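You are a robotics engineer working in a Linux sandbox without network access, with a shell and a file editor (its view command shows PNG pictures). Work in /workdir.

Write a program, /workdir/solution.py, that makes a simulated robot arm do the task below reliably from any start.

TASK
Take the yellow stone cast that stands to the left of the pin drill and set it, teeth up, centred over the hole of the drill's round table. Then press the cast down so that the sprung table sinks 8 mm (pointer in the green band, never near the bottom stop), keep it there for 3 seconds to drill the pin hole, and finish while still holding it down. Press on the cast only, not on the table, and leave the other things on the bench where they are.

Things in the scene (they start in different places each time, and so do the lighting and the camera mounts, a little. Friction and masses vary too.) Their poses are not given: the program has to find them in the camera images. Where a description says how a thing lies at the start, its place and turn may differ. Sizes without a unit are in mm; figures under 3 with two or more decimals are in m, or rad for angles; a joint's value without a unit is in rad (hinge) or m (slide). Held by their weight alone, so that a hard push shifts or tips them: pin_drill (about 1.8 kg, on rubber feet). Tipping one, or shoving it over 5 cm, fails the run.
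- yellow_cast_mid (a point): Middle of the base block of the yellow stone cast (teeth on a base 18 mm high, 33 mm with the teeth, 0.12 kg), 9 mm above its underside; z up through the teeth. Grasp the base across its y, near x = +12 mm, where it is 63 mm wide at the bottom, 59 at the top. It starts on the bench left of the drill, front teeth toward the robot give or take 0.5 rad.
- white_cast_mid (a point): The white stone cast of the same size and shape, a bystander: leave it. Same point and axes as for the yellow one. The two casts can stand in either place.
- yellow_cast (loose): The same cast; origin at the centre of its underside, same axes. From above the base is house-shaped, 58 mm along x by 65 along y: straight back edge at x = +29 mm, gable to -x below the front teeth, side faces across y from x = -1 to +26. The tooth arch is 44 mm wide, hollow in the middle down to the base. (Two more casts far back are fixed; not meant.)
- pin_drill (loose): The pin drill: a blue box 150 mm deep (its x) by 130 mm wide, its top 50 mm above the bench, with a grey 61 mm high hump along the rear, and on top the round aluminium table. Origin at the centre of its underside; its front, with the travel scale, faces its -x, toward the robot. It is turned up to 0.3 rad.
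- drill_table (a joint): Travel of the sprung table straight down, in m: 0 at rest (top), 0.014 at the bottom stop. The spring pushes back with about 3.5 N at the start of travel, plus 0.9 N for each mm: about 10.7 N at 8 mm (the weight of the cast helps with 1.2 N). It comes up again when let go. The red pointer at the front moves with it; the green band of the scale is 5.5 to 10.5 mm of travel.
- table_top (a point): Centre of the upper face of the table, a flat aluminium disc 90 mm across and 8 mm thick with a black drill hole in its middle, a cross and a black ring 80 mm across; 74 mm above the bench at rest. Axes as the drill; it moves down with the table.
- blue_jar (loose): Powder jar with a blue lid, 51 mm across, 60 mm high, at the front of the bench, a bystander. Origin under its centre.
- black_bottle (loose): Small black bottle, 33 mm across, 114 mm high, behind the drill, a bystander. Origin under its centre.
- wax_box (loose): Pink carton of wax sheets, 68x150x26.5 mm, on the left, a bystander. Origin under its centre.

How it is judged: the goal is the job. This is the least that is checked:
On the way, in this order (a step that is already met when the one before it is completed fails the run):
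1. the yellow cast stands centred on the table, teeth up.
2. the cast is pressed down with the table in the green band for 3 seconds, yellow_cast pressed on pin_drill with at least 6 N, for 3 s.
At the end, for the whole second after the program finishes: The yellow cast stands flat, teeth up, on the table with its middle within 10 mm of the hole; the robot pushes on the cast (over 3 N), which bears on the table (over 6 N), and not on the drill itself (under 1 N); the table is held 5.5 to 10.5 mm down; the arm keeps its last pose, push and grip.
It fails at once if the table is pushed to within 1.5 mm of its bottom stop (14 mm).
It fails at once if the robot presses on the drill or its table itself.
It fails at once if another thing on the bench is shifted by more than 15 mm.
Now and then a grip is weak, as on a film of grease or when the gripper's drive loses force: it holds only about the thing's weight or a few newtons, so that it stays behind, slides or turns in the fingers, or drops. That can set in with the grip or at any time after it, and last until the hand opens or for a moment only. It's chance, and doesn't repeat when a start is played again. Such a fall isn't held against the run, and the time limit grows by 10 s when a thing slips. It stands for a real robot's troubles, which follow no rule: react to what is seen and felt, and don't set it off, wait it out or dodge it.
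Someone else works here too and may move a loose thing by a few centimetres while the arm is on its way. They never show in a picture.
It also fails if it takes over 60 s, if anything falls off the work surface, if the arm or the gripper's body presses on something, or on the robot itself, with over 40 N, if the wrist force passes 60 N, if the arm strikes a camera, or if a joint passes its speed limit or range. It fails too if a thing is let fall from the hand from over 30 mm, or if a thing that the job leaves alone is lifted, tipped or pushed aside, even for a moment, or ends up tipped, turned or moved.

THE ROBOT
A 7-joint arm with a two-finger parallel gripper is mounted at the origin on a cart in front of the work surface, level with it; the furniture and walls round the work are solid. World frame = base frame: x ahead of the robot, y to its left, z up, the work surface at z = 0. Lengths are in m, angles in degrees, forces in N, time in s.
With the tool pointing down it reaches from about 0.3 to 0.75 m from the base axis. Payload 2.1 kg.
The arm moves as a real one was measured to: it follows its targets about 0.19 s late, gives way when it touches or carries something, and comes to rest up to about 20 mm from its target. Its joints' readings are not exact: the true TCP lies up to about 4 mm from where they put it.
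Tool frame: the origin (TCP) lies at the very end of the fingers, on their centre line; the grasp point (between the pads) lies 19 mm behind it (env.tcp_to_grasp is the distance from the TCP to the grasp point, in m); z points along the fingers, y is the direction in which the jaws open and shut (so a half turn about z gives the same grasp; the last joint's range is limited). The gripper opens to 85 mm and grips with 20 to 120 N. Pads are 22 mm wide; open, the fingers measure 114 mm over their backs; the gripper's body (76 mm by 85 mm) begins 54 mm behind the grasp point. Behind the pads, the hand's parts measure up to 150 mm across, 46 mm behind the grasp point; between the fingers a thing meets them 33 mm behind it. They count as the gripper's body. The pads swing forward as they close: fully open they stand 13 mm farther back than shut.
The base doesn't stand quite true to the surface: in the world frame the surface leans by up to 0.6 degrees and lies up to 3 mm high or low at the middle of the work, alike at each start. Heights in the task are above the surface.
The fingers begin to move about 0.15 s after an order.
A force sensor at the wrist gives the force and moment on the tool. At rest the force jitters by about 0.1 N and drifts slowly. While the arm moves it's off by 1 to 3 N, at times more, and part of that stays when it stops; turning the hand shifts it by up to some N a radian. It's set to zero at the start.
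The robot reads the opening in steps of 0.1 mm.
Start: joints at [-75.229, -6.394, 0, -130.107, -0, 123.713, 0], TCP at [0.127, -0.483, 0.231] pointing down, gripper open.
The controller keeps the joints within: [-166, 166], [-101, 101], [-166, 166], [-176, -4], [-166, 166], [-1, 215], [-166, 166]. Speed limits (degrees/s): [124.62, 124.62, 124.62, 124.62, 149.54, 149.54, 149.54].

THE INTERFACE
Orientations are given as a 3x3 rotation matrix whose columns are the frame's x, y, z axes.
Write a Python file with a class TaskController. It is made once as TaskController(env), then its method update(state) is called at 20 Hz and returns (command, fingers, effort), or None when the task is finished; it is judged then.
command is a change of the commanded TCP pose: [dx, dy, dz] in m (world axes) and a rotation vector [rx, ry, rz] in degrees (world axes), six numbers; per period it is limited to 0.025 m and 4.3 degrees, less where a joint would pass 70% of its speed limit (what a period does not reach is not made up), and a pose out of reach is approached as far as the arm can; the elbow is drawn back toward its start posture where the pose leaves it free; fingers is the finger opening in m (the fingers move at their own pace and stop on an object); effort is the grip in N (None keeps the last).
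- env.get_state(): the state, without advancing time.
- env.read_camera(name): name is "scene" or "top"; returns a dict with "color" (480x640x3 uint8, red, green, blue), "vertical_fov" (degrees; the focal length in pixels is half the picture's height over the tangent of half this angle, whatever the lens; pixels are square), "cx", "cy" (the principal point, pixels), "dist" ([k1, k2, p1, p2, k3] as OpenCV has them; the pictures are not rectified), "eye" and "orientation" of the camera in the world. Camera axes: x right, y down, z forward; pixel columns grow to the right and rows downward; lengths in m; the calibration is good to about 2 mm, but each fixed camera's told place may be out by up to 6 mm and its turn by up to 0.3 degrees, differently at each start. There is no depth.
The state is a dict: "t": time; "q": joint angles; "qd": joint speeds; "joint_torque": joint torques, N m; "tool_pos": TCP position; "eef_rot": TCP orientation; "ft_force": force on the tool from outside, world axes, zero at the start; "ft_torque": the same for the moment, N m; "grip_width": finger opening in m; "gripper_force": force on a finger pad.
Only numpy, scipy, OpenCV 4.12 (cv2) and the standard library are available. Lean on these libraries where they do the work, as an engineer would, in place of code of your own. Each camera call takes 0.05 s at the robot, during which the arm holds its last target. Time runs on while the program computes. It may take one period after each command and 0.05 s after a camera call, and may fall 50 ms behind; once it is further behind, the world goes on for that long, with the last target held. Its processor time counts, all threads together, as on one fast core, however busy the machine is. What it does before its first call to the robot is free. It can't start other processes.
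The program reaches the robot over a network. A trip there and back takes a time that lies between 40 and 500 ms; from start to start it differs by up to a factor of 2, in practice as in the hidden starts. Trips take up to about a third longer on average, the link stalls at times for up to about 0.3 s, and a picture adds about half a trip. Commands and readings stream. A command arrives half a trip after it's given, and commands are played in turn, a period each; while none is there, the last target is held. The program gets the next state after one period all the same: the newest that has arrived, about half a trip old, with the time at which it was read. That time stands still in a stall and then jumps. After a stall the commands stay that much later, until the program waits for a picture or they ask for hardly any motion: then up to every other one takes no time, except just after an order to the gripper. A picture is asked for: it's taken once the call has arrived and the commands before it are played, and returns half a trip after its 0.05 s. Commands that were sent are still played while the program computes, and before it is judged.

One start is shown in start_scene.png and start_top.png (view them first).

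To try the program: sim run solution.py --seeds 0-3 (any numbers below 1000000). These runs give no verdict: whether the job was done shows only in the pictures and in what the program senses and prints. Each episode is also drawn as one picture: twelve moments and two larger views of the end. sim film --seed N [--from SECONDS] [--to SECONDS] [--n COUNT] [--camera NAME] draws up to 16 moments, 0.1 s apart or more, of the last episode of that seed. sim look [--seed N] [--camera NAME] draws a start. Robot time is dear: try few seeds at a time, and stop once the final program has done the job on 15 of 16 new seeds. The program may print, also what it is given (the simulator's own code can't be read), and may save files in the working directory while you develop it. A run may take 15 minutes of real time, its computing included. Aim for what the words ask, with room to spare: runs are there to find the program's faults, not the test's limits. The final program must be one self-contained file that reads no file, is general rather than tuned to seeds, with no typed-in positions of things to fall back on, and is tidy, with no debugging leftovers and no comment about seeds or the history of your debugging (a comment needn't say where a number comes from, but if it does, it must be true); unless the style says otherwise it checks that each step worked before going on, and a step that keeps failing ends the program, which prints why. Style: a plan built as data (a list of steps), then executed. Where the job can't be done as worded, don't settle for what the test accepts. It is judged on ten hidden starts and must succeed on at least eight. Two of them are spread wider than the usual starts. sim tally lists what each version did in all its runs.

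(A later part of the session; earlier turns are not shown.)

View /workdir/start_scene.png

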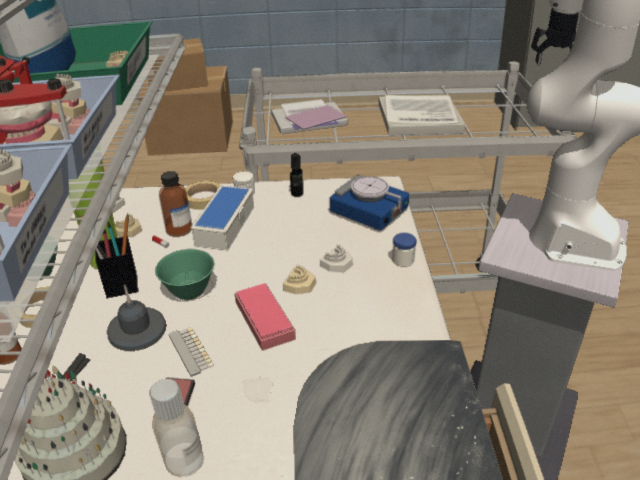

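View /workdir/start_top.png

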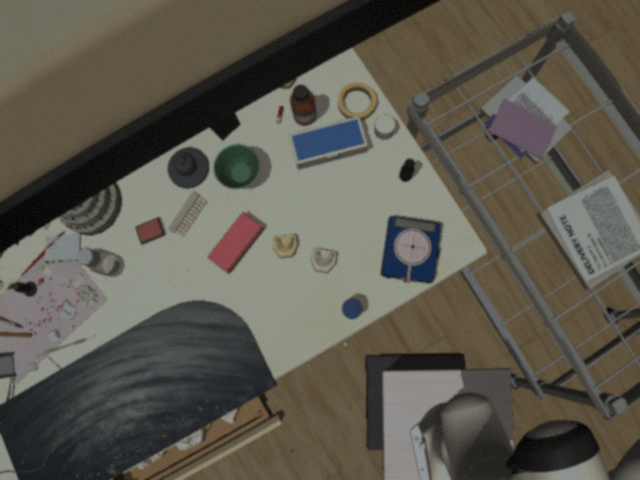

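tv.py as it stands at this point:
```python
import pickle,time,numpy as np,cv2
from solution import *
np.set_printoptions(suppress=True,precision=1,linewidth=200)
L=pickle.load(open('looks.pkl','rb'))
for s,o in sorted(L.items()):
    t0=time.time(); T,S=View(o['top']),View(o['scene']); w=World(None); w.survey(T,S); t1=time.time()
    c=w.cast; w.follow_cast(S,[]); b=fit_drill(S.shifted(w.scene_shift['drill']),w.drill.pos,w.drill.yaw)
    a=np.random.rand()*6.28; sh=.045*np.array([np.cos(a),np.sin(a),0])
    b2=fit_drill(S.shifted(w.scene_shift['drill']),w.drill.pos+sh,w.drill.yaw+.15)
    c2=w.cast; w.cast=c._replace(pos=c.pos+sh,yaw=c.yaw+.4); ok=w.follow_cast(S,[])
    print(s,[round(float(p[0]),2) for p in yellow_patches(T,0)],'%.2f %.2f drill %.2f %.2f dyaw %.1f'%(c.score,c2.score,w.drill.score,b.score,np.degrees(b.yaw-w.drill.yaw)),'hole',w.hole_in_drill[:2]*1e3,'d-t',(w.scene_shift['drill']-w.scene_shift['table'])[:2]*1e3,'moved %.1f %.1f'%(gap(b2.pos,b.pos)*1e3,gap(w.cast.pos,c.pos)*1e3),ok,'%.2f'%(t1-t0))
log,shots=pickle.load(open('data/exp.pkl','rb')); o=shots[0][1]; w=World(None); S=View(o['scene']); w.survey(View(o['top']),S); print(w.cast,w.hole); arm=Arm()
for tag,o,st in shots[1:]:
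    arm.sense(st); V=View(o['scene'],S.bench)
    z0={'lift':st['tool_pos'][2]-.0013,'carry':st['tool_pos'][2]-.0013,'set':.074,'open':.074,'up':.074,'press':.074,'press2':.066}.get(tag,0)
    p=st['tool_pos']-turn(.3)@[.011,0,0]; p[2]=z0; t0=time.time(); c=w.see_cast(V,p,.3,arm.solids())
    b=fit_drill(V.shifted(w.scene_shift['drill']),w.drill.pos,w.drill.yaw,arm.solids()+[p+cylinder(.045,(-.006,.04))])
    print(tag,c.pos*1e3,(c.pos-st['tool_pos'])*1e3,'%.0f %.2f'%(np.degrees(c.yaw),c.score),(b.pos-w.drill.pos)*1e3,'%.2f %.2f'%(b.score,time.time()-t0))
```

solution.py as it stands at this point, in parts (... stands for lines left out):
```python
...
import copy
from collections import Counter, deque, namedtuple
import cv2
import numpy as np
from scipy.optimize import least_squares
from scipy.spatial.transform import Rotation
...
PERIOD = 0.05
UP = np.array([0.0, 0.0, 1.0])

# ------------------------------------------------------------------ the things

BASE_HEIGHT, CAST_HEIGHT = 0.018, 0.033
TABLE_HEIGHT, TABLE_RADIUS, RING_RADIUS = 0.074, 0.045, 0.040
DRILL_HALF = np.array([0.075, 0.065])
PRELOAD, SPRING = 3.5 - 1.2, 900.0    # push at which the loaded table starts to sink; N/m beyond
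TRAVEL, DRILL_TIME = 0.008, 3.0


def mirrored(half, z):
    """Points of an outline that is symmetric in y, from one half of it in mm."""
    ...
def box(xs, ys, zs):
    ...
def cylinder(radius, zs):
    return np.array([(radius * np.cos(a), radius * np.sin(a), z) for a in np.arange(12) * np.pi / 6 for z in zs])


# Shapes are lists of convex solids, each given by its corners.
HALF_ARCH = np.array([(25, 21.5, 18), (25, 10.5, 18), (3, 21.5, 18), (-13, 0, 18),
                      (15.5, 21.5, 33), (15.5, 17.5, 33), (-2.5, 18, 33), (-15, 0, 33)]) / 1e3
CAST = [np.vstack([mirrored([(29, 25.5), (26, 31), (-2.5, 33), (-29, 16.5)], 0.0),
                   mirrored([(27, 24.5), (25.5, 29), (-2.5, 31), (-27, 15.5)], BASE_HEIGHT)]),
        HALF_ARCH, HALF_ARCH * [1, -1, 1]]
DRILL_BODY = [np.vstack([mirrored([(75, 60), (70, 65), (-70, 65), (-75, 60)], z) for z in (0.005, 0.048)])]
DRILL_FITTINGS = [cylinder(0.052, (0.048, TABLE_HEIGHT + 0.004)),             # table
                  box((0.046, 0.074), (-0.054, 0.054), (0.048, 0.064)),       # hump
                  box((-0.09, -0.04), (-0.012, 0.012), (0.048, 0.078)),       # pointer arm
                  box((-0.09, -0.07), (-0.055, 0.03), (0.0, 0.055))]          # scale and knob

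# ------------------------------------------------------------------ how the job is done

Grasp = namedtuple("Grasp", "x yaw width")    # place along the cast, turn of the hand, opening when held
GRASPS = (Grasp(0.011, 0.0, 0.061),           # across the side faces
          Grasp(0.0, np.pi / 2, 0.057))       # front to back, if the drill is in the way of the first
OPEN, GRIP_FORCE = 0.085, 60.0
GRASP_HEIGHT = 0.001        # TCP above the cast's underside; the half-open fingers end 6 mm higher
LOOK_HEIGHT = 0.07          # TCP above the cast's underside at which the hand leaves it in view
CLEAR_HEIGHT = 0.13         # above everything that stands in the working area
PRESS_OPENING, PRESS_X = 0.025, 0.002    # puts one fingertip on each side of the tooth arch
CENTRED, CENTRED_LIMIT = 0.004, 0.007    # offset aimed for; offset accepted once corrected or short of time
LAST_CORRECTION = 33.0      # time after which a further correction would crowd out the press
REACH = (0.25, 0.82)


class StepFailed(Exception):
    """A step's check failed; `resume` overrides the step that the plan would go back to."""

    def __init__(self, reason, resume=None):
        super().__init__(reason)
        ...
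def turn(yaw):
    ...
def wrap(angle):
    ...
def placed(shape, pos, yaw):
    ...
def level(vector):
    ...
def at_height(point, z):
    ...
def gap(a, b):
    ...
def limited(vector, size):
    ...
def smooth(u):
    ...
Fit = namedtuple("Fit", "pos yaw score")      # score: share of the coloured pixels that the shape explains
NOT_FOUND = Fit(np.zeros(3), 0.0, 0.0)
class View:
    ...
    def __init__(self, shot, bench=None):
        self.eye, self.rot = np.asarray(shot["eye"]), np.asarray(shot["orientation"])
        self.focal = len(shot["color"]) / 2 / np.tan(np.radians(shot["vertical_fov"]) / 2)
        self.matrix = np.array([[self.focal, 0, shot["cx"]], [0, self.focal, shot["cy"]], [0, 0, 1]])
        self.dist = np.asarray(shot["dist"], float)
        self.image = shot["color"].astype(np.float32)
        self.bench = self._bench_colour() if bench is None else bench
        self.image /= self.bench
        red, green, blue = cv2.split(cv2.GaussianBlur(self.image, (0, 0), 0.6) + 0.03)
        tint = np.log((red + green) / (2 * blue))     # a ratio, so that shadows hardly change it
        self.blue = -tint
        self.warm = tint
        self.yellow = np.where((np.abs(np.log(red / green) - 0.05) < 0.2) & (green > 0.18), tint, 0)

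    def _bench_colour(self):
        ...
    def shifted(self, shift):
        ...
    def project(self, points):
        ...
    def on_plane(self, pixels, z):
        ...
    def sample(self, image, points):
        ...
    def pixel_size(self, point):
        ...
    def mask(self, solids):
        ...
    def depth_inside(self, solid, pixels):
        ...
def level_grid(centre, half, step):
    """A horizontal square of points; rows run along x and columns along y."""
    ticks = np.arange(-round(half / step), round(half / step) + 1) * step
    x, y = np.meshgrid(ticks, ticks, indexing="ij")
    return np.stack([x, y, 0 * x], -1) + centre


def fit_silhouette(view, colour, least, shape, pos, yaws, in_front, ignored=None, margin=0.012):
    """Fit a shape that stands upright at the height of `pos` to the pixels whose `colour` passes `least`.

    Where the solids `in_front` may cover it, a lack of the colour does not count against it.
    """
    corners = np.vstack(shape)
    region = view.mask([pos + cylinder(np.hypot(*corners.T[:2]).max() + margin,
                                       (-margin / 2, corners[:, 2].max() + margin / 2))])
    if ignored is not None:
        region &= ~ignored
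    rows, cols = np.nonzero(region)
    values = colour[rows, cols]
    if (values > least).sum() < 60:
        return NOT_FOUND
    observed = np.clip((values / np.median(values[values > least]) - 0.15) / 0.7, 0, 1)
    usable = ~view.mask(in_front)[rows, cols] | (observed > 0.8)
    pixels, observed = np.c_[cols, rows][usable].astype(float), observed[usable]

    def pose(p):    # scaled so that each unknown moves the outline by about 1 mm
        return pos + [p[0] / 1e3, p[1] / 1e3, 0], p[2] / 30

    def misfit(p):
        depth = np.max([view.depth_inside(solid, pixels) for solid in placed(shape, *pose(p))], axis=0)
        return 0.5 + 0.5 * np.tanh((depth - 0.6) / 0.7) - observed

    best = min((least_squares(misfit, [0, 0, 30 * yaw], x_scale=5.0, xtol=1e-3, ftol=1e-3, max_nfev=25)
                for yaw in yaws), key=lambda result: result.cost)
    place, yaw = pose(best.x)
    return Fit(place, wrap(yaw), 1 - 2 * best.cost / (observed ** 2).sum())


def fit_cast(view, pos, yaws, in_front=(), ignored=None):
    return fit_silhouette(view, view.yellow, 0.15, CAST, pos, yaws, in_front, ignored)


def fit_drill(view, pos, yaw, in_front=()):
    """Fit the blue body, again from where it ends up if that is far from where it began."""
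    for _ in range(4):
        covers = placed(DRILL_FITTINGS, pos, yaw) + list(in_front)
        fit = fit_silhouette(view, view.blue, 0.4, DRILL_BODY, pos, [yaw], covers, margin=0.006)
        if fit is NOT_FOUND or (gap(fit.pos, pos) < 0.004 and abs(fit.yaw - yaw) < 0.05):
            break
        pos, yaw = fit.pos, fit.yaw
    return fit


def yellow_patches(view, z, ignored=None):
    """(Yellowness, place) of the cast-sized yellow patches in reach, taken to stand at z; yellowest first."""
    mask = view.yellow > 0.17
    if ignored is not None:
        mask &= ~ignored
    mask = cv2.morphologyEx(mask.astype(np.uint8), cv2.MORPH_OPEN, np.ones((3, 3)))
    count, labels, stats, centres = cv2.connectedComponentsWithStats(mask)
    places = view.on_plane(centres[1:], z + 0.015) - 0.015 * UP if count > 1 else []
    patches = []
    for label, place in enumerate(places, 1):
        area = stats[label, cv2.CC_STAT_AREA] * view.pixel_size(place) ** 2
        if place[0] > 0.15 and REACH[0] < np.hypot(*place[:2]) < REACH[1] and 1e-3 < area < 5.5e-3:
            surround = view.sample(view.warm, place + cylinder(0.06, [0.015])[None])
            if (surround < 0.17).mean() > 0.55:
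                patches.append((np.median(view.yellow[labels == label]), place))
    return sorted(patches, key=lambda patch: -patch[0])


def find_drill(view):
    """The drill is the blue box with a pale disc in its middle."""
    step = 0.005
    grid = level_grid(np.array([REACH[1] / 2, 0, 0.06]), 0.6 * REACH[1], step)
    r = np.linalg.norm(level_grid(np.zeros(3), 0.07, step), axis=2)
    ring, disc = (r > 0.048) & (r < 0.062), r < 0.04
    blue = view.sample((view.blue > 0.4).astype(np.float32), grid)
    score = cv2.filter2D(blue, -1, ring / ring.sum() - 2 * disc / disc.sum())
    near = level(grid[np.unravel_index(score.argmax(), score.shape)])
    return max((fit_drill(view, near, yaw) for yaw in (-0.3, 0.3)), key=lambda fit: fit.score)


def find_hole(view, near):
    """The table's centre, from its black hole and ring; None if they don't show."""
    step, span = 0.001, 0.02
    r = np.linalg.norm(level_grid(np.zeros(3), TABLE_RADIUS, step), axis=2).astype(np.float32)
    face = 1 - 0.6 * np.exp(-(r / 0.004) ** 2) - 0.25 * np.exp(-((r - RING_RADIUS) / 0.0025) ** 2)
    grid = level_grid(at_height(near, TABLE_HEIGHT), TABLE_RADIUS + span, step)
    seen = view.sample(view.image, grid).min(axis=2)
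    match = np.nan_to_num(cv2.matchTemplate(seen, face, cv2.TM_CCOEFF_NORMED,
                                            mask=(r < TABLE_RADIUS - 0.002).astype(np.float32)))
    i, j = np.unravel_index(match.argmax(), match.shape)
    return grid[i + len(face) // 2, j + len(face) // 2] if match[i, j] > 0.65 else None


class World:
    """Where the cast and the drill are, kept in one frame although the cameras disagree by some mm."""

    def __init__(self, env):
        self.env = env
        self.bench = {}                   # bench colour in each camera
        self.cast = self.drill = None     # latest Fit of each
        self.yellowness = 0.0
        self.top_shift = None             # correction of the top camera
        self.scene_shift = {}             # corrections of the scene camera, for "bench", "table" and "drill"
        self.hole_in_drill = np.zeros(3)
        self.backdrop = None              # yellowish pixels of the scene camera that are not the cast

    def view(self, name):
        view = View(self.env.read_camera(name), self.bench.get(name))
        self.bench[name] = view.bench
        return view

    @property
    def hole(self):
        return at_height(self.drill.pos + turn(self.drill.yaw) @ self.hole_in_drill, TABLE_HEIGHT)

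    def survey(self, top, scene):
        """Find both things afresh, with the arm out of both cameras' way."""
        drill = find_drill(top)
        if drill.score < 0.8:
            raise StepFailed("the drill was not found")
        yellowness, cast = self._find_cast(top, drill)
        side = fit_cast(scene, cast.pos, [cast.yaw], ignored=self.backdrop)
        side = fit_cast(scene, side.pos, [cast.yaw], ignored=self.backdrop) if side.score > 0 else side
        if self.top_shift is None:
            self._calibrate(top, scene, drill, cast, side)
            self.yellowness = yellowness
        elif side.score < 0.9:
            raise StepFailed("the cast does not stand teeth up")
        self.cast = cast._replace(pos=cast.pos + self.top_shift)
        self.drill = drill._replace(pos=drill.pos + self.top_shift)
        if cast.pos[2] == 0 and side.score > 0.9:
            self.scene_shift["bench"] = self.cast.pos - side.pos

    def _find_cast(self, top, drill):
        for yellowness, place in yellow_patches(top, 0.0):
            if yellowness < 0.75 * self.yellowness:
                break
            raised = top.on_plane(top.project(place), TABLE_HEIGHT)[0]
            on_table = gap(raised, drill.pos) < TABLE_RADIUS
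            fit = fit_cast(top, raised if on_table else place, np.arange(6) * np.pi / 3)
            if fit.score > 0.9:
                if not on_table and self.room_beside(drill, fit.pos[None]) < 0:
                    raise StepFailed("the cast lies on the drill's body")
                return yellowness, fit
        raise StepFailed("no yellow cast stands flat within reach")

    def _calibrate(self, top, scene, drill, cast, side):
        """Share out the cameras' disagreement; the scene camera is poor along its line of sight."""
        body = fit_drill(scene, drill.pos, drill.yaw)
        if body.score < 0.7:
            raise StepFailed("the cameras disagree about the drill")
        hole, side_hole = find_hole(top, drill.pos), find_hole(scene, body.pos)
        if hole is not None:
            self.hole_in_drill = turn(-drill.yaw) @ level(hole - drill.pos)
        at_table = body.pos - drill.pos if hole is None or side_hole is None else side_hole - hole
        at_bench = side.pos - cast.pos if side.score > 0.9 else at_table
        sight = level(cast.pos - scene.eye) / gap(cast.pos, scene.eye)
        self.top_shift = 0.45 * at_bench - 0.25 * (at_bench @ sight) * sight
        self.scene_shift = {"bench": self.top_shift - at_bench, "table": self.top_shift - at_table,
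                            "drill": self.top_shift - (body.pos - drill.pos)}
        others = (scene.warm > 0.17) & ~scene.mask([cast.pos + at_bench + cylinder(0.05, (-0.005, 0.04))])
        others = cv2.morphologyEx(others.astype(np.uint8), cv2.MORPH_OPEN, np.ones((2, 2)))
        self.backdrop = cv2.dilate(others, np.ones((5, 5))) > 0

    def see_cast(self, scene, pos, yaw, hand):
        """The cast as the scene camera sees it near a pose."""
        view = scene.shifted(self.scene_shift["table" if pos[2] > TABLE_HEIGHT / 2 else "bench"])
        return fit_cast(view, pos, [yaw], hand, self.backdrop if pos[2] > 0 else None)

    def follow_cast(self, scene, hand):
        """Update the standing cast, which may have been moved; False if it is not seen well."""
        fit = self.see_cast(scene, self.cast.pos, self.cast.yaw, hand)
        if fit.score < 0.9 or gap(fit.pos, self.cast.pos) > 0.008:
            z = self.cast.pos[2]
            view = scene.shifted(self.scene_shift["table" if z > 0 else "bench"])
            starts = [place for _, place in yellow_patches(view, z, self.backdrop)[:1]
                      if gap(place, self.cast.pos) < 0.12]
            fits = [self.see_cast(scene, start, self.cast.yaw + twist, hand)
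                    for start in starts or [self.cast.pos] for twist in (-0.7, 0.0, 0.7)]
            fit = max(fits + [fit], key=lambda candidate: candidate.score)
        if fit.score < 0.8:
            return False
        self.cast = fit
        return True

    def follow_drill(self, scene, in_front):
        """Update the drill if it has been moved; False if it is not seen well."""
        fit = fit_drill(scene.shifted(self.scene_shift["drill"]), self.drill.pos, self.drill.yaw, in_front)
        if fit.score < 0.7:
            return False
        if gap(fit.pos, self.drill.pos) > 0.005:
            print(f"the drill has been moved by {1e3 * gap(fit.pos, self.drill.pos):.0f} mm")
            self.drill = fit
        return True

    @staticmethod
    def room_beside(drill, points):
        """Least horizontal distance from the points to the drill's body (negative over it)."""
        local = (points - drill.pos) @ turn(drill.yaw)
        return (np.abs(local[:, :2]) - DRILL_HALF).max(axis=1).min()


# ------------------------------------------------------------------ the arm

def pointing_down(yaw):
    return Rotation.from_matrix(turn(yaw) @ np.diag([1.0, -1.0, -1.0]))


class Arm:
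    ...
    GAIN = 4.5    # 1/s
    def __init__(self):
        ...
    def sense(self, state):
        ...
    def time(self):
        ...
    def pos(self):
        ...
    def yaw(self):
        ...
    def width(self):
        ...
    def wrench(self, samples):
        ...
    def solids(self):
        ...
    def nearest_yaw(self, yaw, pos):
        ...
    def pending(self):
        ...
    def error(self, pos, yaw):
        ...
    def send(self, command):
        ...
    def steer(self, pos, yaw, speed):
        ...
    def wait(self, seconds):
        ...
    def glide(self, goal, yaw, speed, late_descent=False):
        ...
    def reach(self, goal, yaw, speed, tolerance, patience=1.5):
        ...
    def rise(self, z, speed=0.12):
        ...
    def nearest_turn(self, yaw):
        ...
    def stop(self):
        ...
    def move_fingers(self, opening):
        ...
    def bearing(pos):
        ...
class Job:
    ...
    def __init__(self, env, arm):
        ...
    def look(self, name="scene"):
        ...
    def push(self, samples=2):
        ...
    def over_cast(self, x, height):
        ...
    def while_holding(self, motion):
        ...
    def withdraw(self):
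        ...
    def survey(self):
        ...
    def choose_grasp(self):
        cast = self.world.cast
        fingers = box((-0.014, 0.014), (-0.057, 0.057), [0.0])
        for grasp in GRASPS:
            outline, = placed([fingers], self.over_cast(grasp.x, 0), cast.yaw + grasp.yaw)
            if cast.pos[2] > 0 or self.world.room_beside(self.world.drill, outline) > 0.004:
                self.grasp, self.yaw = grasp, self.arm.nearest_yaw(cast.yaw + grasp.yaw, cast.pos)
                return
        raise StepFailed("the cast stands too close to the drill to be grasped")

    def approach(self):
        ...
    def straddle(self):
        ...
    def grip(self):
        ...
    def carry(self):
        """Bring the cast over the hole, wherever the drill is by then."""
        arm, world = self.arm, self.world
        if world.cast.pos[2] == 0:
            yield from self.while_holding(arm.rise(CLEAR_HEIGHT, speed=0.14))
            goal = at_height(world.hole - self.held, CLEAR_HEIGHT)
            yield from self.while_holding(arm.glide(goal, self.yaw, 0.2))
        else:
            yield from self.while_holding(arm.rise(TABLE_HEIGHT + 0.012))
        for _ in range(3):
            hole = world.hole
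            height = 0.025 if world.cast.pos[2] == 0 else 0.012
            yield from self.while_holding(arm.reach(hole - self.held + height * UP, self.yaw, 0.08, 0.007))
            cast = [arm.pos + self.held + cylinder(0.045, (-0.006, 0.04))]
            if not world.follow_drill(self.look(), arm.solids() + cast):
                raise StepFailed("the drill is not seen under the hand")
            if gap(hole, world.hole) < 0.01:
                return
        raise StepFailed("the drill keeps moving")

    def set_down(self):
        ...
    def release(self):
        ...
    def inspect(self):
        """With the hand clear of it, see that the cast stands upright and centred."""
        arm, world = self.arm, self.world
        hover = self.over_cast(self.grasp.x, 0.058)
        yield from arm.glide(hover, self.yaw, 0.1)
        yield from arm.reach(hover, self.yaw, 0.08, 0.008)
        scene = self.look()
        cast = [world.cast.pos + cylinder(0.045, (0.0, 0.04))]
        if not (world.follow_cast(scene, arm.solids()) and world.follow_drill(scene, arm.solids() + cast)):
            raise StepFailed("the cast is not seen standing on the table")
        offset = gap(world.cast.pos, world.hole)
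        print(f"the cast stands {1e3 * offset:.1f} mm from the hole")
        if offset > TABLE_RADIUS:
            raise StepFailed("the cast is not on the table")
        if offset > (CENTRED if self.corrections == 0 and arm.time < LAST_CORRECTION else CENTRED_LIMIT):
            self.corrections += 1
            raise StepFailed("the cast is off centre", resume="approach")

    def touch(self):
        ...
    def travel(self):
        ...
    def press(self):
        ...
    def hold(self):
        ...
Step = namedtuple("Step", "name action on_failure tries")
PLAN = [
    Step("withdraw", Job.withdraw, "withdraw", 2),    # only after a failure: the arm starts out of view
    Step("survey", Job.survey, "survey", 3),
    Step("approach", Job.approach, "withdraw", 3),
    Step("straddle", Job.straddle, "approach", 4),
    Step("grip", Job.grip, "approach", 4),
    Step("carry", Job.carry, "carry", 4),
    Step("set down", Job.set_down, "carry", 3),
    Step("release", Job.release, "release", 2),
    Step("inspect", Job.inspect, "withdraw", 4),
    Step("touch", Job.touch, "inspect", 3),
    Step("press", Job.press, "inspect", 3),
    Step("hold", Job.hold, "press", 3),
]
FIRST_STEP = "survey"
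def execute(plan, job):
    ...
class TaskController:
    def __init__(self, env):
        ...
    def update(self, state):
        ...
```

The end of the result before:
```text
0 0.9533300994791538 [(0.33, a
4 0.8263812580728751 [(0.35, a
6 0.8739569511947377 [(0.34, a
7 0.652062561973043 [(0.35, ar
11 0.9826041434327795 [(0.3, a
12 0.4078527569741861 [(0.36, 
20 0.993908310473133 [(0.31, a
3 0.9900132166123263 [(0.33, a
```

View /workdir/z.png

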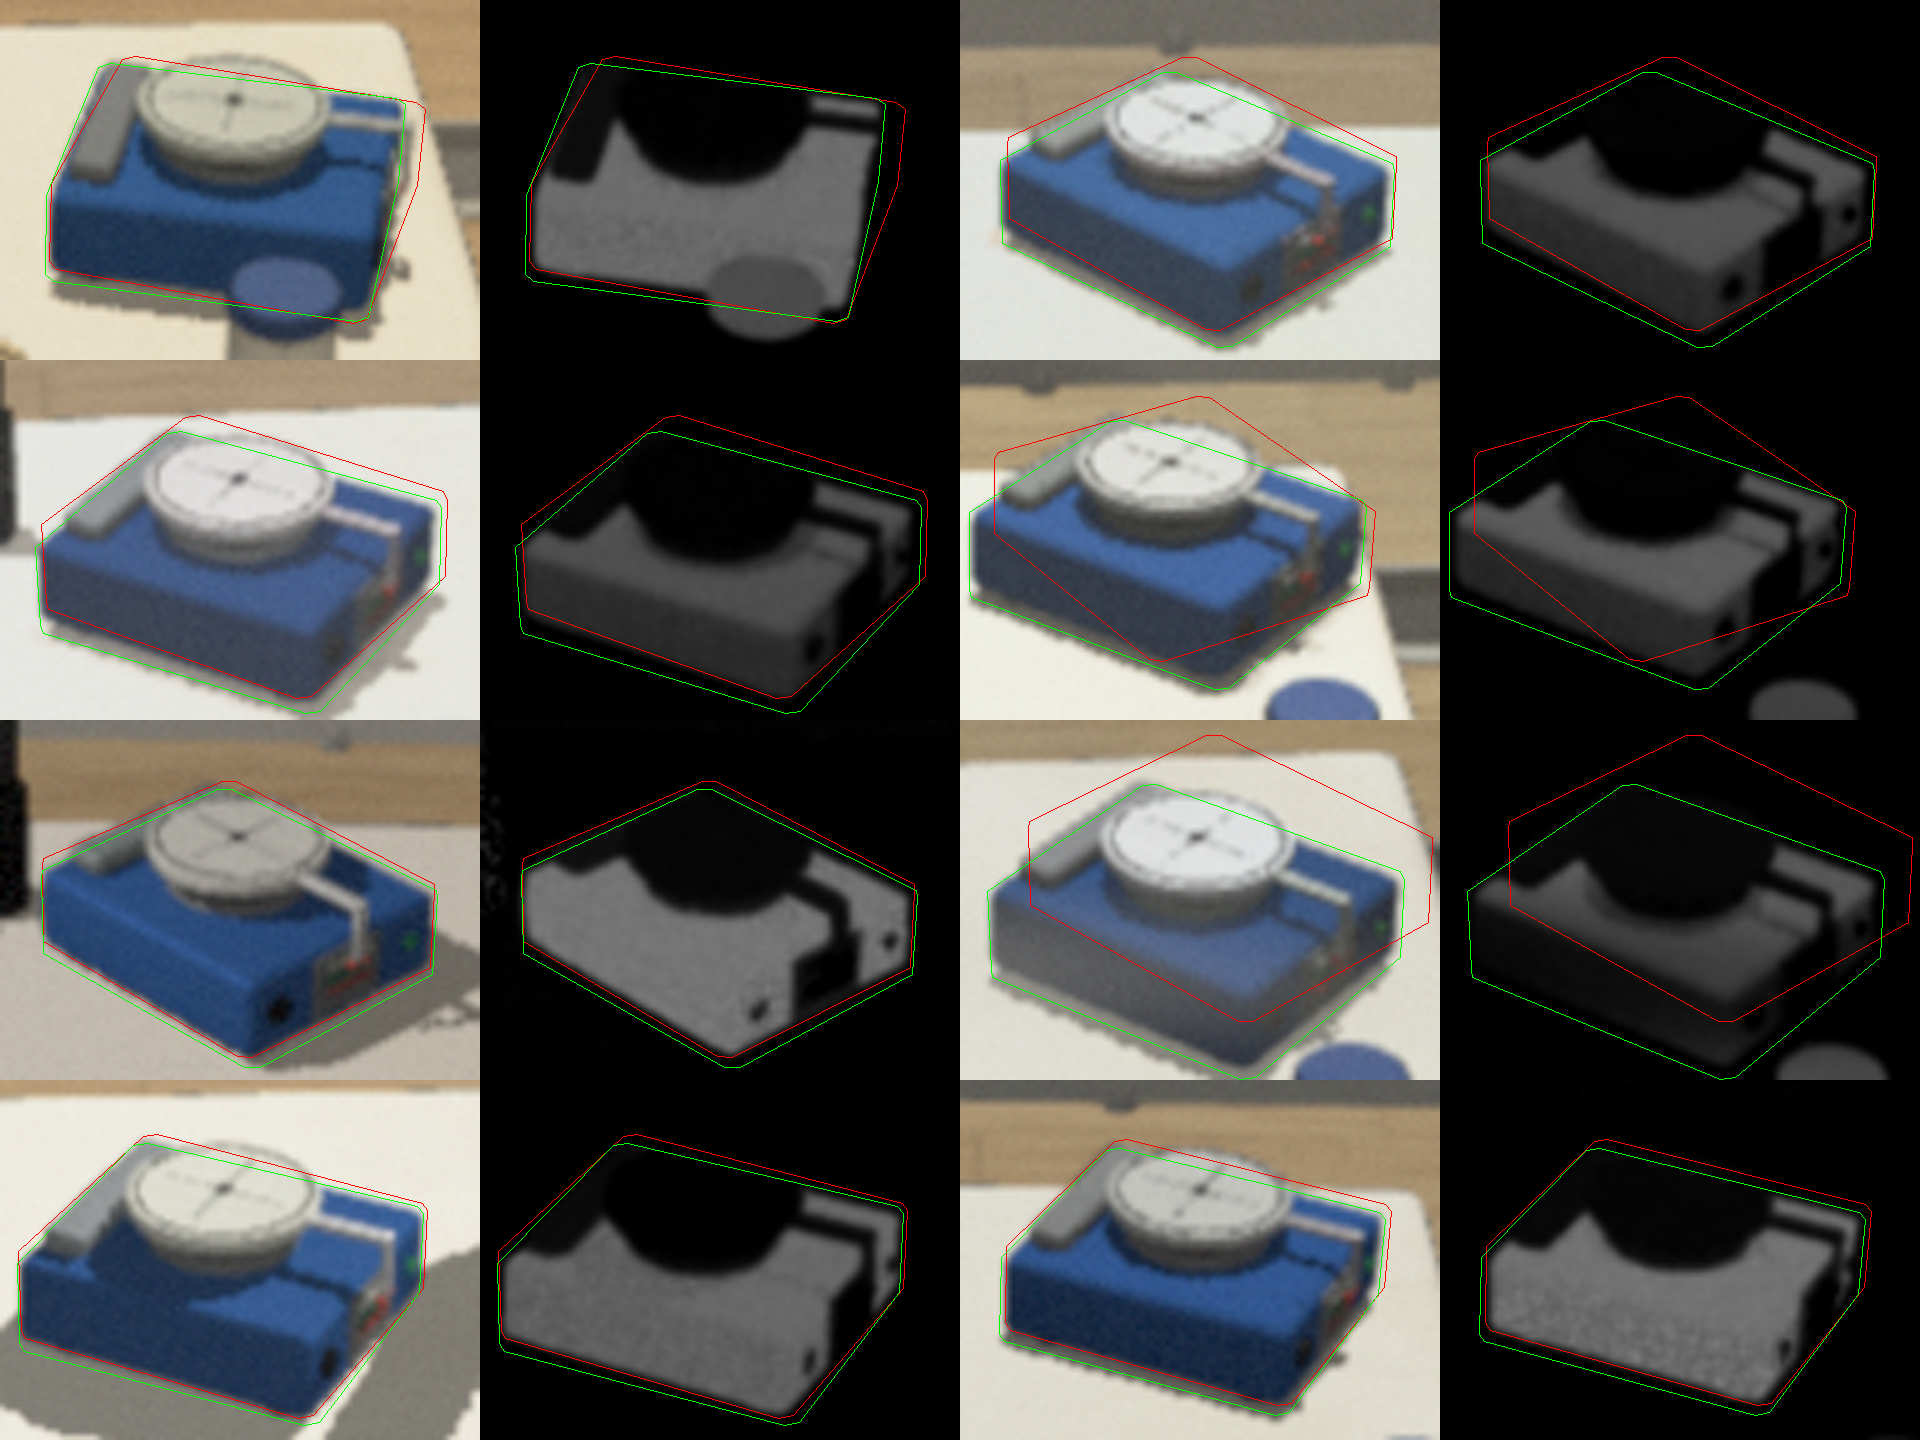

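```bash
cd /workdir; python3 - <<'E'
s=open('solution.py').read()
def cut(a,b,new):
    global s
    i=s.index(a); j=s.index(b,i); s=s[:i]+new+s[j:]
def rep(a,b):
    global s
    assert a in s,a; s=s.replace(a,b)
cut('DRILL_BODY = [','\n# ------------------------------------------------------------------ how','')
rep('DRILL_HALF = np.array([0.075, 0.065])','DRILL_HALF, DRILL_TOP = np.array([0.075, 0.065]), 0.05    # the table stands in its middle')
rep('''        self.blue = -tint
        self.warm = tint
''','''        self.blue, self.warm = np.maximum(-tint, 0), tint
''')
cut('def fit_silhouette','class World','''def fit_cast(view, pos, yaws, in_front=(), ignored=None):
    """Fit the outline of a cast that stands upright at the height of `pos` to the yellow pixels there.

    Where the solids `in_front` may cover it, a lack of yellow does not count against it.
    """
    region = view.mask([pos + cylinder(0.052, (-0.006, 0.04))])
    if ignored is not None:
        region &= ~ignored
    rows, cols = np.nonzero(region)
    values = view.yellow[rows, cols]
    if (values > FAINT_YELLOW).sum() < 60:
        return NOT_FOUND
    full = np.median(values[values > 0.6 * np.sort(values)[-40]])
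    observed = np.clip((values / full - 0.15) / 0.7, 0, 1)
    usable = ~view.mask(in_front)[rows, cols] | (observed > 0.8)
    pixels, observed = np.c_[cols, rows][usable].astype(float), observed[usable]

    def pose(p):    # scaled so that each unknown moves the outline by about 1 mm
        return pos + [p[0] / 1e3, p[1] / 1e3, 0], p[2] / 30

    def misfit(p):
        depth = np.max([view.depth_inside(solid, pixels) for solid in placed(CAST, *pose(p))], axis=0)
        return 0.5 + 0.5 * np.tanh((depth - 0.6) / 0.7) - observed

    best = min((least_squares(misfit, [0, 0, 30 * yaw], x_scale=5.0, xtol=1e-3, ftol=1e-3, max_nfev=25)
                for yaw in yaws), key=lambda result: result.cost)
    place, yaw = pose(best.x)
    return Fit(place, wrap(yaw), 1 - 2 * best.cost / (observed ** 2).sum())


def yellow_patches(view, z, near, within, ignored=None):
    """(Yellowness, place) of the cast-sized yellow patches, taken to stand at height z; yellowest first."""
    patches = []
    for threshold in (2 * FAINT_YELLOW, 1.5 * FAINT_YELLOW, FAINT_YELLOW):
        mask = view.yellow > threshold
        if ignored is not None:
            mask &= ~ignored
        mask = cv2.morphologyEx(mask.astype(np.uint8), cv2.MORPH_OPEN, np.ones((3, 3)))
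        _, labels, stats, centres = cv2.connectedComponentsWithStats(mask)
        for label, place in enumerate(view.on_plane(np.nan_to_num(centres), z + 0.015) - 0.015 * UP):
            area = stats[label, cv2.CC_STAT_AREA] * view.pixel_size(place) ** 2
            if (1.2e-3 < area < 5e-3 and gap(place, near) < within and REACH[0] < np.hypot(*place[:2]) < REACH[1]
                    and all(gap(place, other) > 0.02 for _, other in patches)):
                patches.append((np.median(view.yellow[labels == label]), place))
    return sorted(patches, key=lambda patch: -patch[0])


def find_drill(view):
    """Rough centre and turn of the drill, the blue box with a pale disc in its middle."""
    step = 0.004
    grid = level_grid(np.array([REACH[1] / 2, 0, 0.06]), 0.6 * REACH[1], step)
    r = np.linalg.norm(level_grid(np.zeros(3), 0.07, step), axis=2)
    ring, disc = (r > 0.048) & (r < 0.062), r < 0.04
    blue = view.sample((view.blue > 0.25).astype(np.float32), grid)
    score = cv2.filter2D(blue, -1, ring / ring.sum() - 2 * disc / disc.sum())
    if score.max() < 0.35:
        raise StepFailed("the drill was not found")
    centre = grid[np.unravel_index(score.argmax(), score.shape)]
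    outline = level_grid(np.zeros(3), 0.08, 0.002)
    body = (np.abs(outline[..., :2]) < DRILL_HALF).all(axis=2)
    yaw = max(np.arange(-0.7, 0.71, 0.04), key=lambda yaw: np.sum(
        view.sample(view.blue, at_height(centre, DRILL_TOP) + outline @ turn(yaw).T)[body] > 0.25))
    return centre, yaw


def best_match(view, image, pattern, radius, near, span):
    """Where a round pattern with 1 mm pixels best matches the image, on the level of `near`; and how well."""
    grid = level_grid(near, radius + span, 0.001)
    inside = np.linalg.norm(level_grid(np.zeros(3), radius, 0.001), axis=2) <= radius
    match = cv2.matchTemplate(view.sample(image, grid), pattern.astype(np.float32), cv2.TM_CCOEFF_NORMED,
                              mask=inside.astype(np.float32))
    match[~(np.abs(match) < 1.001)] = 0    # featureless places give no valid correlation
    i, j = np.unravel_index(match.argmax(), match.shape)
    return grid[i + len(pattern) // 2, j + len(pattern) // 2], match[i, j]


def find_hole(view, near, span):
    """The bare table's centre, from its black hole and ring; and how well they show."""
    radius = TABLE_RADIUS - 0.002
    r = np.linalg.norm(level_grid(np.zeros(3), radius, 0.001), axis=2)
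    face = 1 - 0.6 * np.exp(-(r / 0.004) ** 2) - 0.25 * np.exp(-((r - RING_RADIUS) / 0.0025) ** 2)
    return best_match(view, view.image.min(axis=2), face, radius, at_height(near, TABLE_HEIGHT), span)


class TableTracker:
    """Finds the table again by its outline against the blue box, which shadows and the cast leave intact."""

    RADIUS = 0.06

    def __init__(self, view, hole):
        self.pattern = view.sample(view.blue, level_grid(at_height(hole, DRILL_TOP), self.RADIUS, 0.001))

    def find(self, view, near):
        place, score = best_match(view, view.blue, self.pattern, self.RADIUS, at_height(near, DRILL_TOP), 0.08)
        return at_height(place, TABLE_HEIGHT), score


''')
rep('REACH = (0.25, 0.82)','REACH = (0.25, 0.82)\nFAINT_YELLOW = 0.1          # log colour ratio; the cast has about 0.3')
cut('class World','# ------------------------------------------------------------------ the arm','''class World:
    """Where the cast and the drill are, kept in one frame although the cameras disagree by some mm."""

    def __init__(self, env):
        self.env = env
        self.cast = self.hole = self.drill_yaw = None
        self.bench = {}           # bench colour in each camera
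        self.shift = {}           # corrections: of the "top" camera, of the scene camera at "bench" and "table"
        self.trackers = {}
        self.yellowness = 0.0
        self.backdrop = None      # yellowish pixels of the scene camera that are not the cast

    def view(self, name):
        view = View(self.env.read_camera(name), self.bench.get(name))
        self.bench[name] = view.bench
        return view

    def survey(self, top, scene):
        """Find both things afresh, with the arm out of both cameras' way."""
        if not self.shift:
            self._calibrate(top, scene)
            return
        top = top.shifted(self.shift["top"])
        near, self.drill_yaw = find_drill(top)
        hole, score = self.trackers["top"].find(top, near)
        if score < 0.6:
            raise StepFailed("the drill's table was not found")
        self.hole = hole
        _, self.cast = self._find_cast(top)
        side = self.see_cast(scene, self.cast.pos, self.cast.yaw, ())
        if side.score < 0.9:
            raise StepFailed("the cast does not stand teeth up")
        if self.cast.pos[2] == 0:
            self.shift["bench"] = self.shift["bench"] + self.cast.pos - side.pos

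    def _find_cast(self, top):
        for yellowness, place in yellow_patches(top, 0.0, self.hole + [0, 0.25, 0], 0.35):
            if yellowness < 0.7 * self.yellowness:
                break
            raised = top.on_plane(top.project(place), TABLE_HEIGHT)[0]
            on_table = gap(raised, self.hole) < TABLE_RADIUS
            fit = fit_cast(top, raised if on_table else place, np.arange(6) * np.pi / 3)
            if fit.score > 0.9:
                if not on_table and self.room_beside_drill(fit.pos[None]) < 0:
                    raise StepFailed("the cast lies on the drill's body")
                return yellowness, fit
        raise StepFailed("no yellow cast stands flat within reach")

    def _calibrate(self, top, scene):
        """Find both things in both cameras and share out the disagreement."""
        near, self.drill_yaw = find_drill(top)
        self.hole, score = find_hole(top, near, 0.02)
        side_hole, side_score = find_hole(scene, self.hole, 0.04)
        if min(score, side_score) < 0.45:
            raise StepFailed("the table's hole was not found")
        self.yellowness, cast = self._find_cast(top)
        at_table = side_hole - self.hole
        side = fit_cast(scene, cast.pos + at_table, [cast.yaw])
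        at_bench = side.pos - cast.pos if side.score > 0.9 else at_table
        sight = level(cast.pos - scene.eye) / gap(cast.pos, scene.eye)
        shift = 0.45 * at_bench - 0.25 * (at_bench @ sight) * sight    # the scene camera is poor along its sight
        self.shift = {"top": shift, "bench": shift - at_bench, "table": shift - at_table}
        self.trackers = {"top": TableTracker(top, self.hole), "scene": TableTracker(scene, side_hole)}
        self.cast, self.hole = cast._replace(pos=cast.pos + shift), self.hole + shift
        others = (scene.warm > 0.15) & ~scene.mask([cast.pos + at_bench + cylinder(0.05, (-0.005, 0.04))])
        others = cv2.morphologyEx(others.astype(np.uint8), cv2.MORPH_OPEN, np.ones((2, 2)))
        self.backdrop = cv2.dilate(others, np.ones((5, 5))) > 0

    def _corrected(self, scene, z):
        return scene.shifted(self.shift["table" if z > 0 else "bench"])

    def see_cast(self, scene, pos, yaw, hand):
        """The cast as the scene camera sees it near a pose."""
        return fit_cast(self._corrected(scene, pos[2]), pos, [yaw], hand, self.backdrop)

    def follow_cast(self, scene, hand):
        """Update the standing cast, which may have been moved; False if it is not seen well."""
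        pos, yaw, _ = self.cast
        fit = self.see_cast(scene, pos, yaw, hand)
        if fit.score < 0.9 or gap(fit.pos, pos) > 0.008:
            patches = yellow_patches(self._corrected(scene, pos[2]), pos[2], pos, 0.08, self.backdrop)
            start = patches[0][1] if patches else pos
            fits = [self.see_cast(scene, start, yaw + twist, hand) for twist in (-0.7, 0.0, 0.7)]
            fit = max(fits + [fit], key=lambda candidate: candidate.score)
        if fit.score < 0.85:
            return False
        self.cast = fit
        return True

    def follow_table(self, scene):
        """Update the hole if the drill has been moved; False if the table is not seen well."""
        view = self._corrected(scene, TABLE_HEIGHT)
        hole, score = self.trackers["scene"].find(view, self.hole)
        if score < 0.6:
            return False
        if gap(hole, self.hole) > 0.005:
            print(f"the drill has been moved by {1e3 * gap(hole, self.hole):.0f} mm")
            exact, score = find_hole(view, hole, 0.008)
            self.hole = exact if score > 0.6 else hole
            self.trackers["scene"] = TableTracker(view, self.hole)
        return True

    def room_beside_drill(self, points):
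        """Least horizontal distance from the points to the drill's body (negative over it)."""
        local = (points - self.hole) @ turn(self.drill_yaw)
        return (np.abs(local[:, :2]) - DRILL_HALF).max(axis=1).min()


''')
rep('self.world.room_beside(self.world.drill, outline)','self.world.room_beside_drill(outline)')
rep('''            cast = [arm.pos + self.held + cylinder(0.045, (-0.006, 0.04))]
            if not world.follow_drill(self.look(), arm.solids() + cast):''','''            if not world.follow_table(self.look()):''')
rep('''        cast = [world.cast.pos + cylinder(0.045, (0.0, 0.04))]
''','')
rep('world.follow_drill(scene, arm.solids() + cast)','world.follow_table(scene)')
open('solution.py','w').write(s)
E
cat > tv.py <<'E'
import pickle,time,numpy as np,cv2
from solution import *
np.set_printoptions(suppress=True,precision=1,linewidth=200)
L=pickle.load(open('looks.pkl','rb')); prev=None
for s,o in sorted(L.items()):
    t0=time.time(); T,S=View(o['top']),View(o['scene']); w=World(None); w.survey(T,S); t1=time.time()
    c=w.cast; w.follow_cast(S,[]); 
    a=np.random.rand()*6.28; sh=.045*np.array([np.cos(a),np.sin(a),0])
    c2=w.cast; w.cast=c._replace(pos=c.pos+sh,yaw=c.yaw+.4); ok=w.follow_cast(S,[])
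    V=S.shifted(w.shift['table']); x=''
    if prev: h,sc=prev[0].find(V,w.hole+sh); x='other-start template %s %.2f dyaw %.2f'%((h-w.hole)[:2]*1e3,sc,w.drill_yaw-prev[1])
    prev=w.trackers['scene'],w.drill_yaw
    print(s,[round(float(p[0]),2) for p in yellow_patches(T,0,w.hole+[0,.25,0],.35)],'y %.2f %.2f'%(w.yellowness,yellow_patches(S,0,c.pos,.05)[0][0]),'%.2f %.2f hole %.2f %.2f'%(c.score,c2.score,find_hole(T,w.hole,.03)[1],find_hole(S,w.hole,.03)[1]),'moved %.1f'%(gap(w.cast.pos,c.pos)*1e3),ok,'%.2f'%(t1-t0),x)
log,shots=pickle.load(open('data/exp.pkl','rb')); o=shots[0][1]; w=World(None); S=View(o['scene']); w.survey(View(o['top']),S); print(w.cast,w.hole); arm=Arm()
for tag,o,st in shots[1:]:
    arm.sense(st); V=View(o['scene'],S.bench)
    z0={'lift':st['tool_pos'][2]-.0013,'carry':st['tool_pos'][2]-.0013,'set':.074,'open':.074,'up':.074,'press':.074,'press2':.066}.get(tag,0)
    p=st['tool_pos']-turn(.3)@[.011,0,0]; p[2]=z0; t0=time.time(); c=w.see_cast(V,p,.3,arm.solids())
    b=w.trackers['scene'].find(V.shifted(w.shift['table']),w.hole)
    print(tag,c.pos*1e3,(c.pos-st['tool_pos'])*1e3,'%.0f %.2f'%(np.degrees(c.yaw),c.score),(b[0]-w.hole)*1e3,'%.2f %.2f'%(b[1],time.time()-t0))
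E
OMP_NUM_THREADS=1 python3 tv.py
```

```text
0 [0.26] y 0.26 0.23 1.00 1.00 hole 0.86 0.81 moved 0.1 True 0.22 
1 [0.26] y 0.26 0.18 1.00 1.00 hole 0.86 0.84 moved 0.3 True 0.18 other-start template [1.7 0.3] 0.88 dyaw -0.56
3 [0.26] y 0.26 0.22 1.00 0.99 hole 0.85 0.83 moved 0.6 True 0.22 other-start template [-1.5 -0.1] 0.89 dyaw 0.36
4 [0.28, 0.14, 0.14] y 0.28 0.23 1.00 0.99 hole 0.88 0.82 moved 0.9 True 0.21 other-start template [2.2 1.9] 0.89 dyaw -0.32
5 [0.33, 0.17, 0.16, 0.14] y 0.33 0.28 0.99 0.99 hole 0.87 0.84 moved 3.5 True 0.17 other-start template [ 0.7 -3.3] 0.93 dyaw 0.12
6 [0.22] y 0.22 0.21 0.99 0.99 hole 0.87 0.83 moved 0.8 True 0.23 other-start template [-2.6  1.2] 0.99 dyaw 0.04
7 [0.31] y 0.31 0.22 0.99 0.99 hole 0.84 0.85 moved 0.7 True 0.21 other-start template [1.  0.8] 0.99 dyaw -0.04
8 [0.31, 0.18, 0.16, 0.13] y 0.31 0.24 1.00 0.98 hole 0.87 0.88 moved 0.0 True 0.19 other-start template [-1.6  2.8] 0.89 dyaw 0.28
9 [0.32, 0.12, 0.12, 0.12] y 0.32 0.25 0.99 1.00 hole 0.87 0.86 moved 0.0 True 0.17 other-start template [ 0.3 -4.1] 0.98 dyaw 0.04
10 [0.23] y 0.23 0.18 1.00 1.00 hole 0.86 0.83 moved 0.3 True 0.17 other-start template [1.8 7. ] 0.91 dyaw -0.36
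11 [0.26] y 0.26 0.21 0.99 0.99 hole 0.87 0.82 moved 0.0 True 0.23 other-start template [ 2.1 -0.6] 0.91 dyaw -0.08
12 [0.32] y 0.32 0.23 1.00 0.99 hole 0.86 0.84 moved 12.0 True 0.21 other-start template [-1.7 -0.9] 0.92 dyaw 0.08
13 [0.24] y 0.24 0.22 1.00 1.00 hole 0.86 0.84 moved 0.0 True 0.18 other-start template [-0.5 -5.2] 0.94 dyaw 0.04
14 [0.26] y 0.26 0.17 1.00 0.99 hole 0.86 0.82 moved 0.1 True 0.18 other-start template [-2.2  6.9] 0.88 dyaw 0.36
15 [0.23] y 0.23 0.27 1.00 0.99 hole 0.85 0.85 moved 0.4 True 0.19 other-start template [-0.6 -8. ] 0.85 dyaw -0.44
16 [0.32, 0.13, 0.13, 0.12] y 0.32 0.26 1.00 0.99 hole 0.86 0.85 moved 0.4 True 0.18 other-start template [ 0.8 -3.7] 0.95 dyaw 0.12
17 [0.25] y 0.25 0.23 1.00 1.00 hole 0.87 0.81 moved 0.0 True 0.20 other-start template [-0.7  0. ] 1.00 dyaw 0.04
18 [0.27] y 0.27 0.22 1.00 1.00 hole 0.86 0.85 moved 0.0 True 0.19 other-start template [0.4 6.6] 0.93 dyaw -0.20
19 [0.24] y 0.24 0.21 1.00 0.99 hole 0.87 0.86 moved 0.0 True 0.22 other-start template [ 0.4 -0.7] 0.98 dyaw 0.00
20 [0.25] y 0.25 0.22 0.95 0.98 hole 0.80 0.84 moved 0.0 True 0.19 other-start template [-0.5  1.6] 0.86 dyaw 0.32
21 [0.26] y 0.26 0.24 1.00 0.99 hole 0.85 0.83 moved 0.0 True 0.17 other-start template [1.  0.2] 0.89 dyaw -0.32
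22 [0.31, 0.17, 0.13, 0.13, 0.13, 0.13] y 0.31 0.20 0.99 1.00 hole 0.86 0.83 moved 0.3 True 0.22 other-start template [-3.9  6.8] 0.93 dyaw 0.32
23 [0.26] y 0.26 0.19 0.99 0.99 hole 0.85 0.77 moved 1.4 True 0.19 other-start template [ 2.9 -6.9] 0.92 dyaw -0.28
24 [0.19, 0.11] y 0.19 0.26 0.99 0.99 hole 0.87 0.88 moved 0.0 True 0.22 other-start template [-2.   2.3] 0.90 dyaw 0.20
25 [0.22] y 0.22 0.20 0.99 0.99 hole 0.85 0.83 moved 0.0 True 0.17 other-start template [ 1.3 -0.2] 0.98 dyaw -0.08
26 [0.25] y 0.25 0.23 1.00 1.00 hole 0.83 0.83 moved 0.0 True 0.19 other-start template [ 0.2 -1.4] 0.94 dyaw 0.24
27 [0.3] y 0.30 0.24 1.00 1.00 hole 0.87 0.82 moved 0.2 True 0.19 other-start template [-1.3  2.5] 0.92 dyaw -0.24
28 [0.3] y 0.30 0.17 1.00 0.99 hole 0.85 0.82 moved 0.6 True 0.18 other-start template [-0.   7.6] 0.93 dyaw -0.16
29 [0.26] y 0.26 0.23 1.00 1.00 hole 0.87 0.85 moved 0.4 True 0.20 other-start template [ 1.2 -5.9] 0.95 dyaw 0.16
30 [0.24] y 0.24 0.23 0.99 1.00 hole 0.85 0.87 moved 0.3 True 0.24 other-start template [-0.6 -3.1] 0.94 dyaw 0.16
31 [0.35, 0.14, 0.14, 0.14, 0.14] y 0.35 0.20 1.00 0.99 hole 0.85 0.84 moved 0.0 True 0.17 other-start template [-1.9  5.4] 0.96 dyaw -0.08
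32 [0.19] y 0.19 0.25 0.99 0.98 hole 0.88 0.85 moved 2.5 True 0.21 other-start template [ 4.4 -2.1] 0.91 dyaw -0.08
33 [0.25] y 0.25 0.17 0.99 1.00 hole 0.87 0.83 moved 0.0 True 0.22 other-start template [-2.4  2.9] 0.98 dyaw -0.04
34 [0.29, 0.12, 0.12] y 0.29 0.22 0.99 1.00 hole 0.87 0.86 moved 0.0 True 0.24 other-start template [-3.4  5.2] 0.88 dyaw 0.20
35 [0.22] y 0.22 0.21 0.99 1.00 hole 0.86 0.83 moved 0.0 True 0.19 other-start template [ 2.5 -7.9] 0.93 dyaw 0.24
36 [0.3, 0.14, 0.12] y 0.30 0.27 0.99 1.00 hole 0.87 0.88 moved 0.2 True 0.18 other-start template [ 1.6 -2.3] 0.90 dyaw -0.36
37 [0.3, 0.3] y 0.30 0.18 0.99 0.99 hole 0.87 0.83 moved 0.5 True 0.22 other-start template [-2.1  3.3] 0.93 dyaw 0.16
38 [0.29, 0.11] y 0.29 0.26 1.00 0.99 hole 0.84 0.83 moved 0.8 True 0.24 other-start template [ 2.6 -0.3] 0.97 dyaw -0.04
39 [0.31, 0.12] y 0.31 0.19 0.99 1.00 hole 0.87 0.86 moved 0.0 True 0.22 other-start template [-0.4  6.1] 0.95 dyaw -0.16
40 [0.24] y 0.24 0.24 0.99 1.00 hole 0.86 0.81 moved 0.0 True 0.19 other-start template [-0.3  0.1] 0.94 dyaw -0.20
41 [0.23] y 0.23 0.21 1.00 0.98 hole 0.85 0.82 moved 0.0 True 0.21 other-start template [-3.7  7.2] 0.91 dyaw 0.48
42 [0.28] y 0.28 0.24 0.99 1.00 hole 0.87 0.84 moved 0.0 True 0.18 other-start template [ 2.2 -3. ] 0.95 dyaw -0.08
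Fit(pos=array([ 0.5,  0.3, -0. ]), yaw=np.float64(0.30453397536320903), score=np.float64(0.9955856326662391)) [0.5 0.1 0.1]
go [524.4 278.3   0. ] [-11.5  -5.3 -98.2] 17 0.99 [ 1. -1.  0.] 0.99 0.02
low [524.  278.4   0. ] [-11.1  -4.7 -34. ] 17 1.00 [0. 0. 0.] 1.00 0.02
down [524.  277.7   0. ] [-8.9 -4.2 -0.3] 17 1.00 [0. 0. 0.] 1.00 0.02
close [525.1 279.5   0. ] [-9.1 -3.4 -1.3] 15 1.00 [0. 0. 0.] 1.00 0.02
lift [532.7 283.7  89.7] [-10.   -2.8  -1.3] 16 0.99 [ 0. -1.  0.] 0.99 0.02
carry [501.5  81.3  94.2] [-11.7  -0.4  -1.3] 15 0.99 [0. 0. 0.] 0.98 0.02
set [500.3  79.9  74. ] [-10.1  -1.7  -0.9] 14 1.00 [0. 0. 0.] 0.98 0.02
open [500.5  79.   74. ] [-9.9 -2.7  4. ] 15 1.00 [0. 0. 0.] 0.97 0.02
up [500.5  79.1  74. ] [ -0.8   1.4 -49.2] 17 1.00 [0. 0. 0.] 0.99 0.03
press [500.3  79.5  74. ] [  3.3   3.  -31.4] 17 1.00 [0. 0. 0.] 0.99 0.03
press2 [501.5  78.2  66. ] [  3.6   1.8 -31.7] 16 0.99 [0. 4. 0.] 0.96 0.03
```

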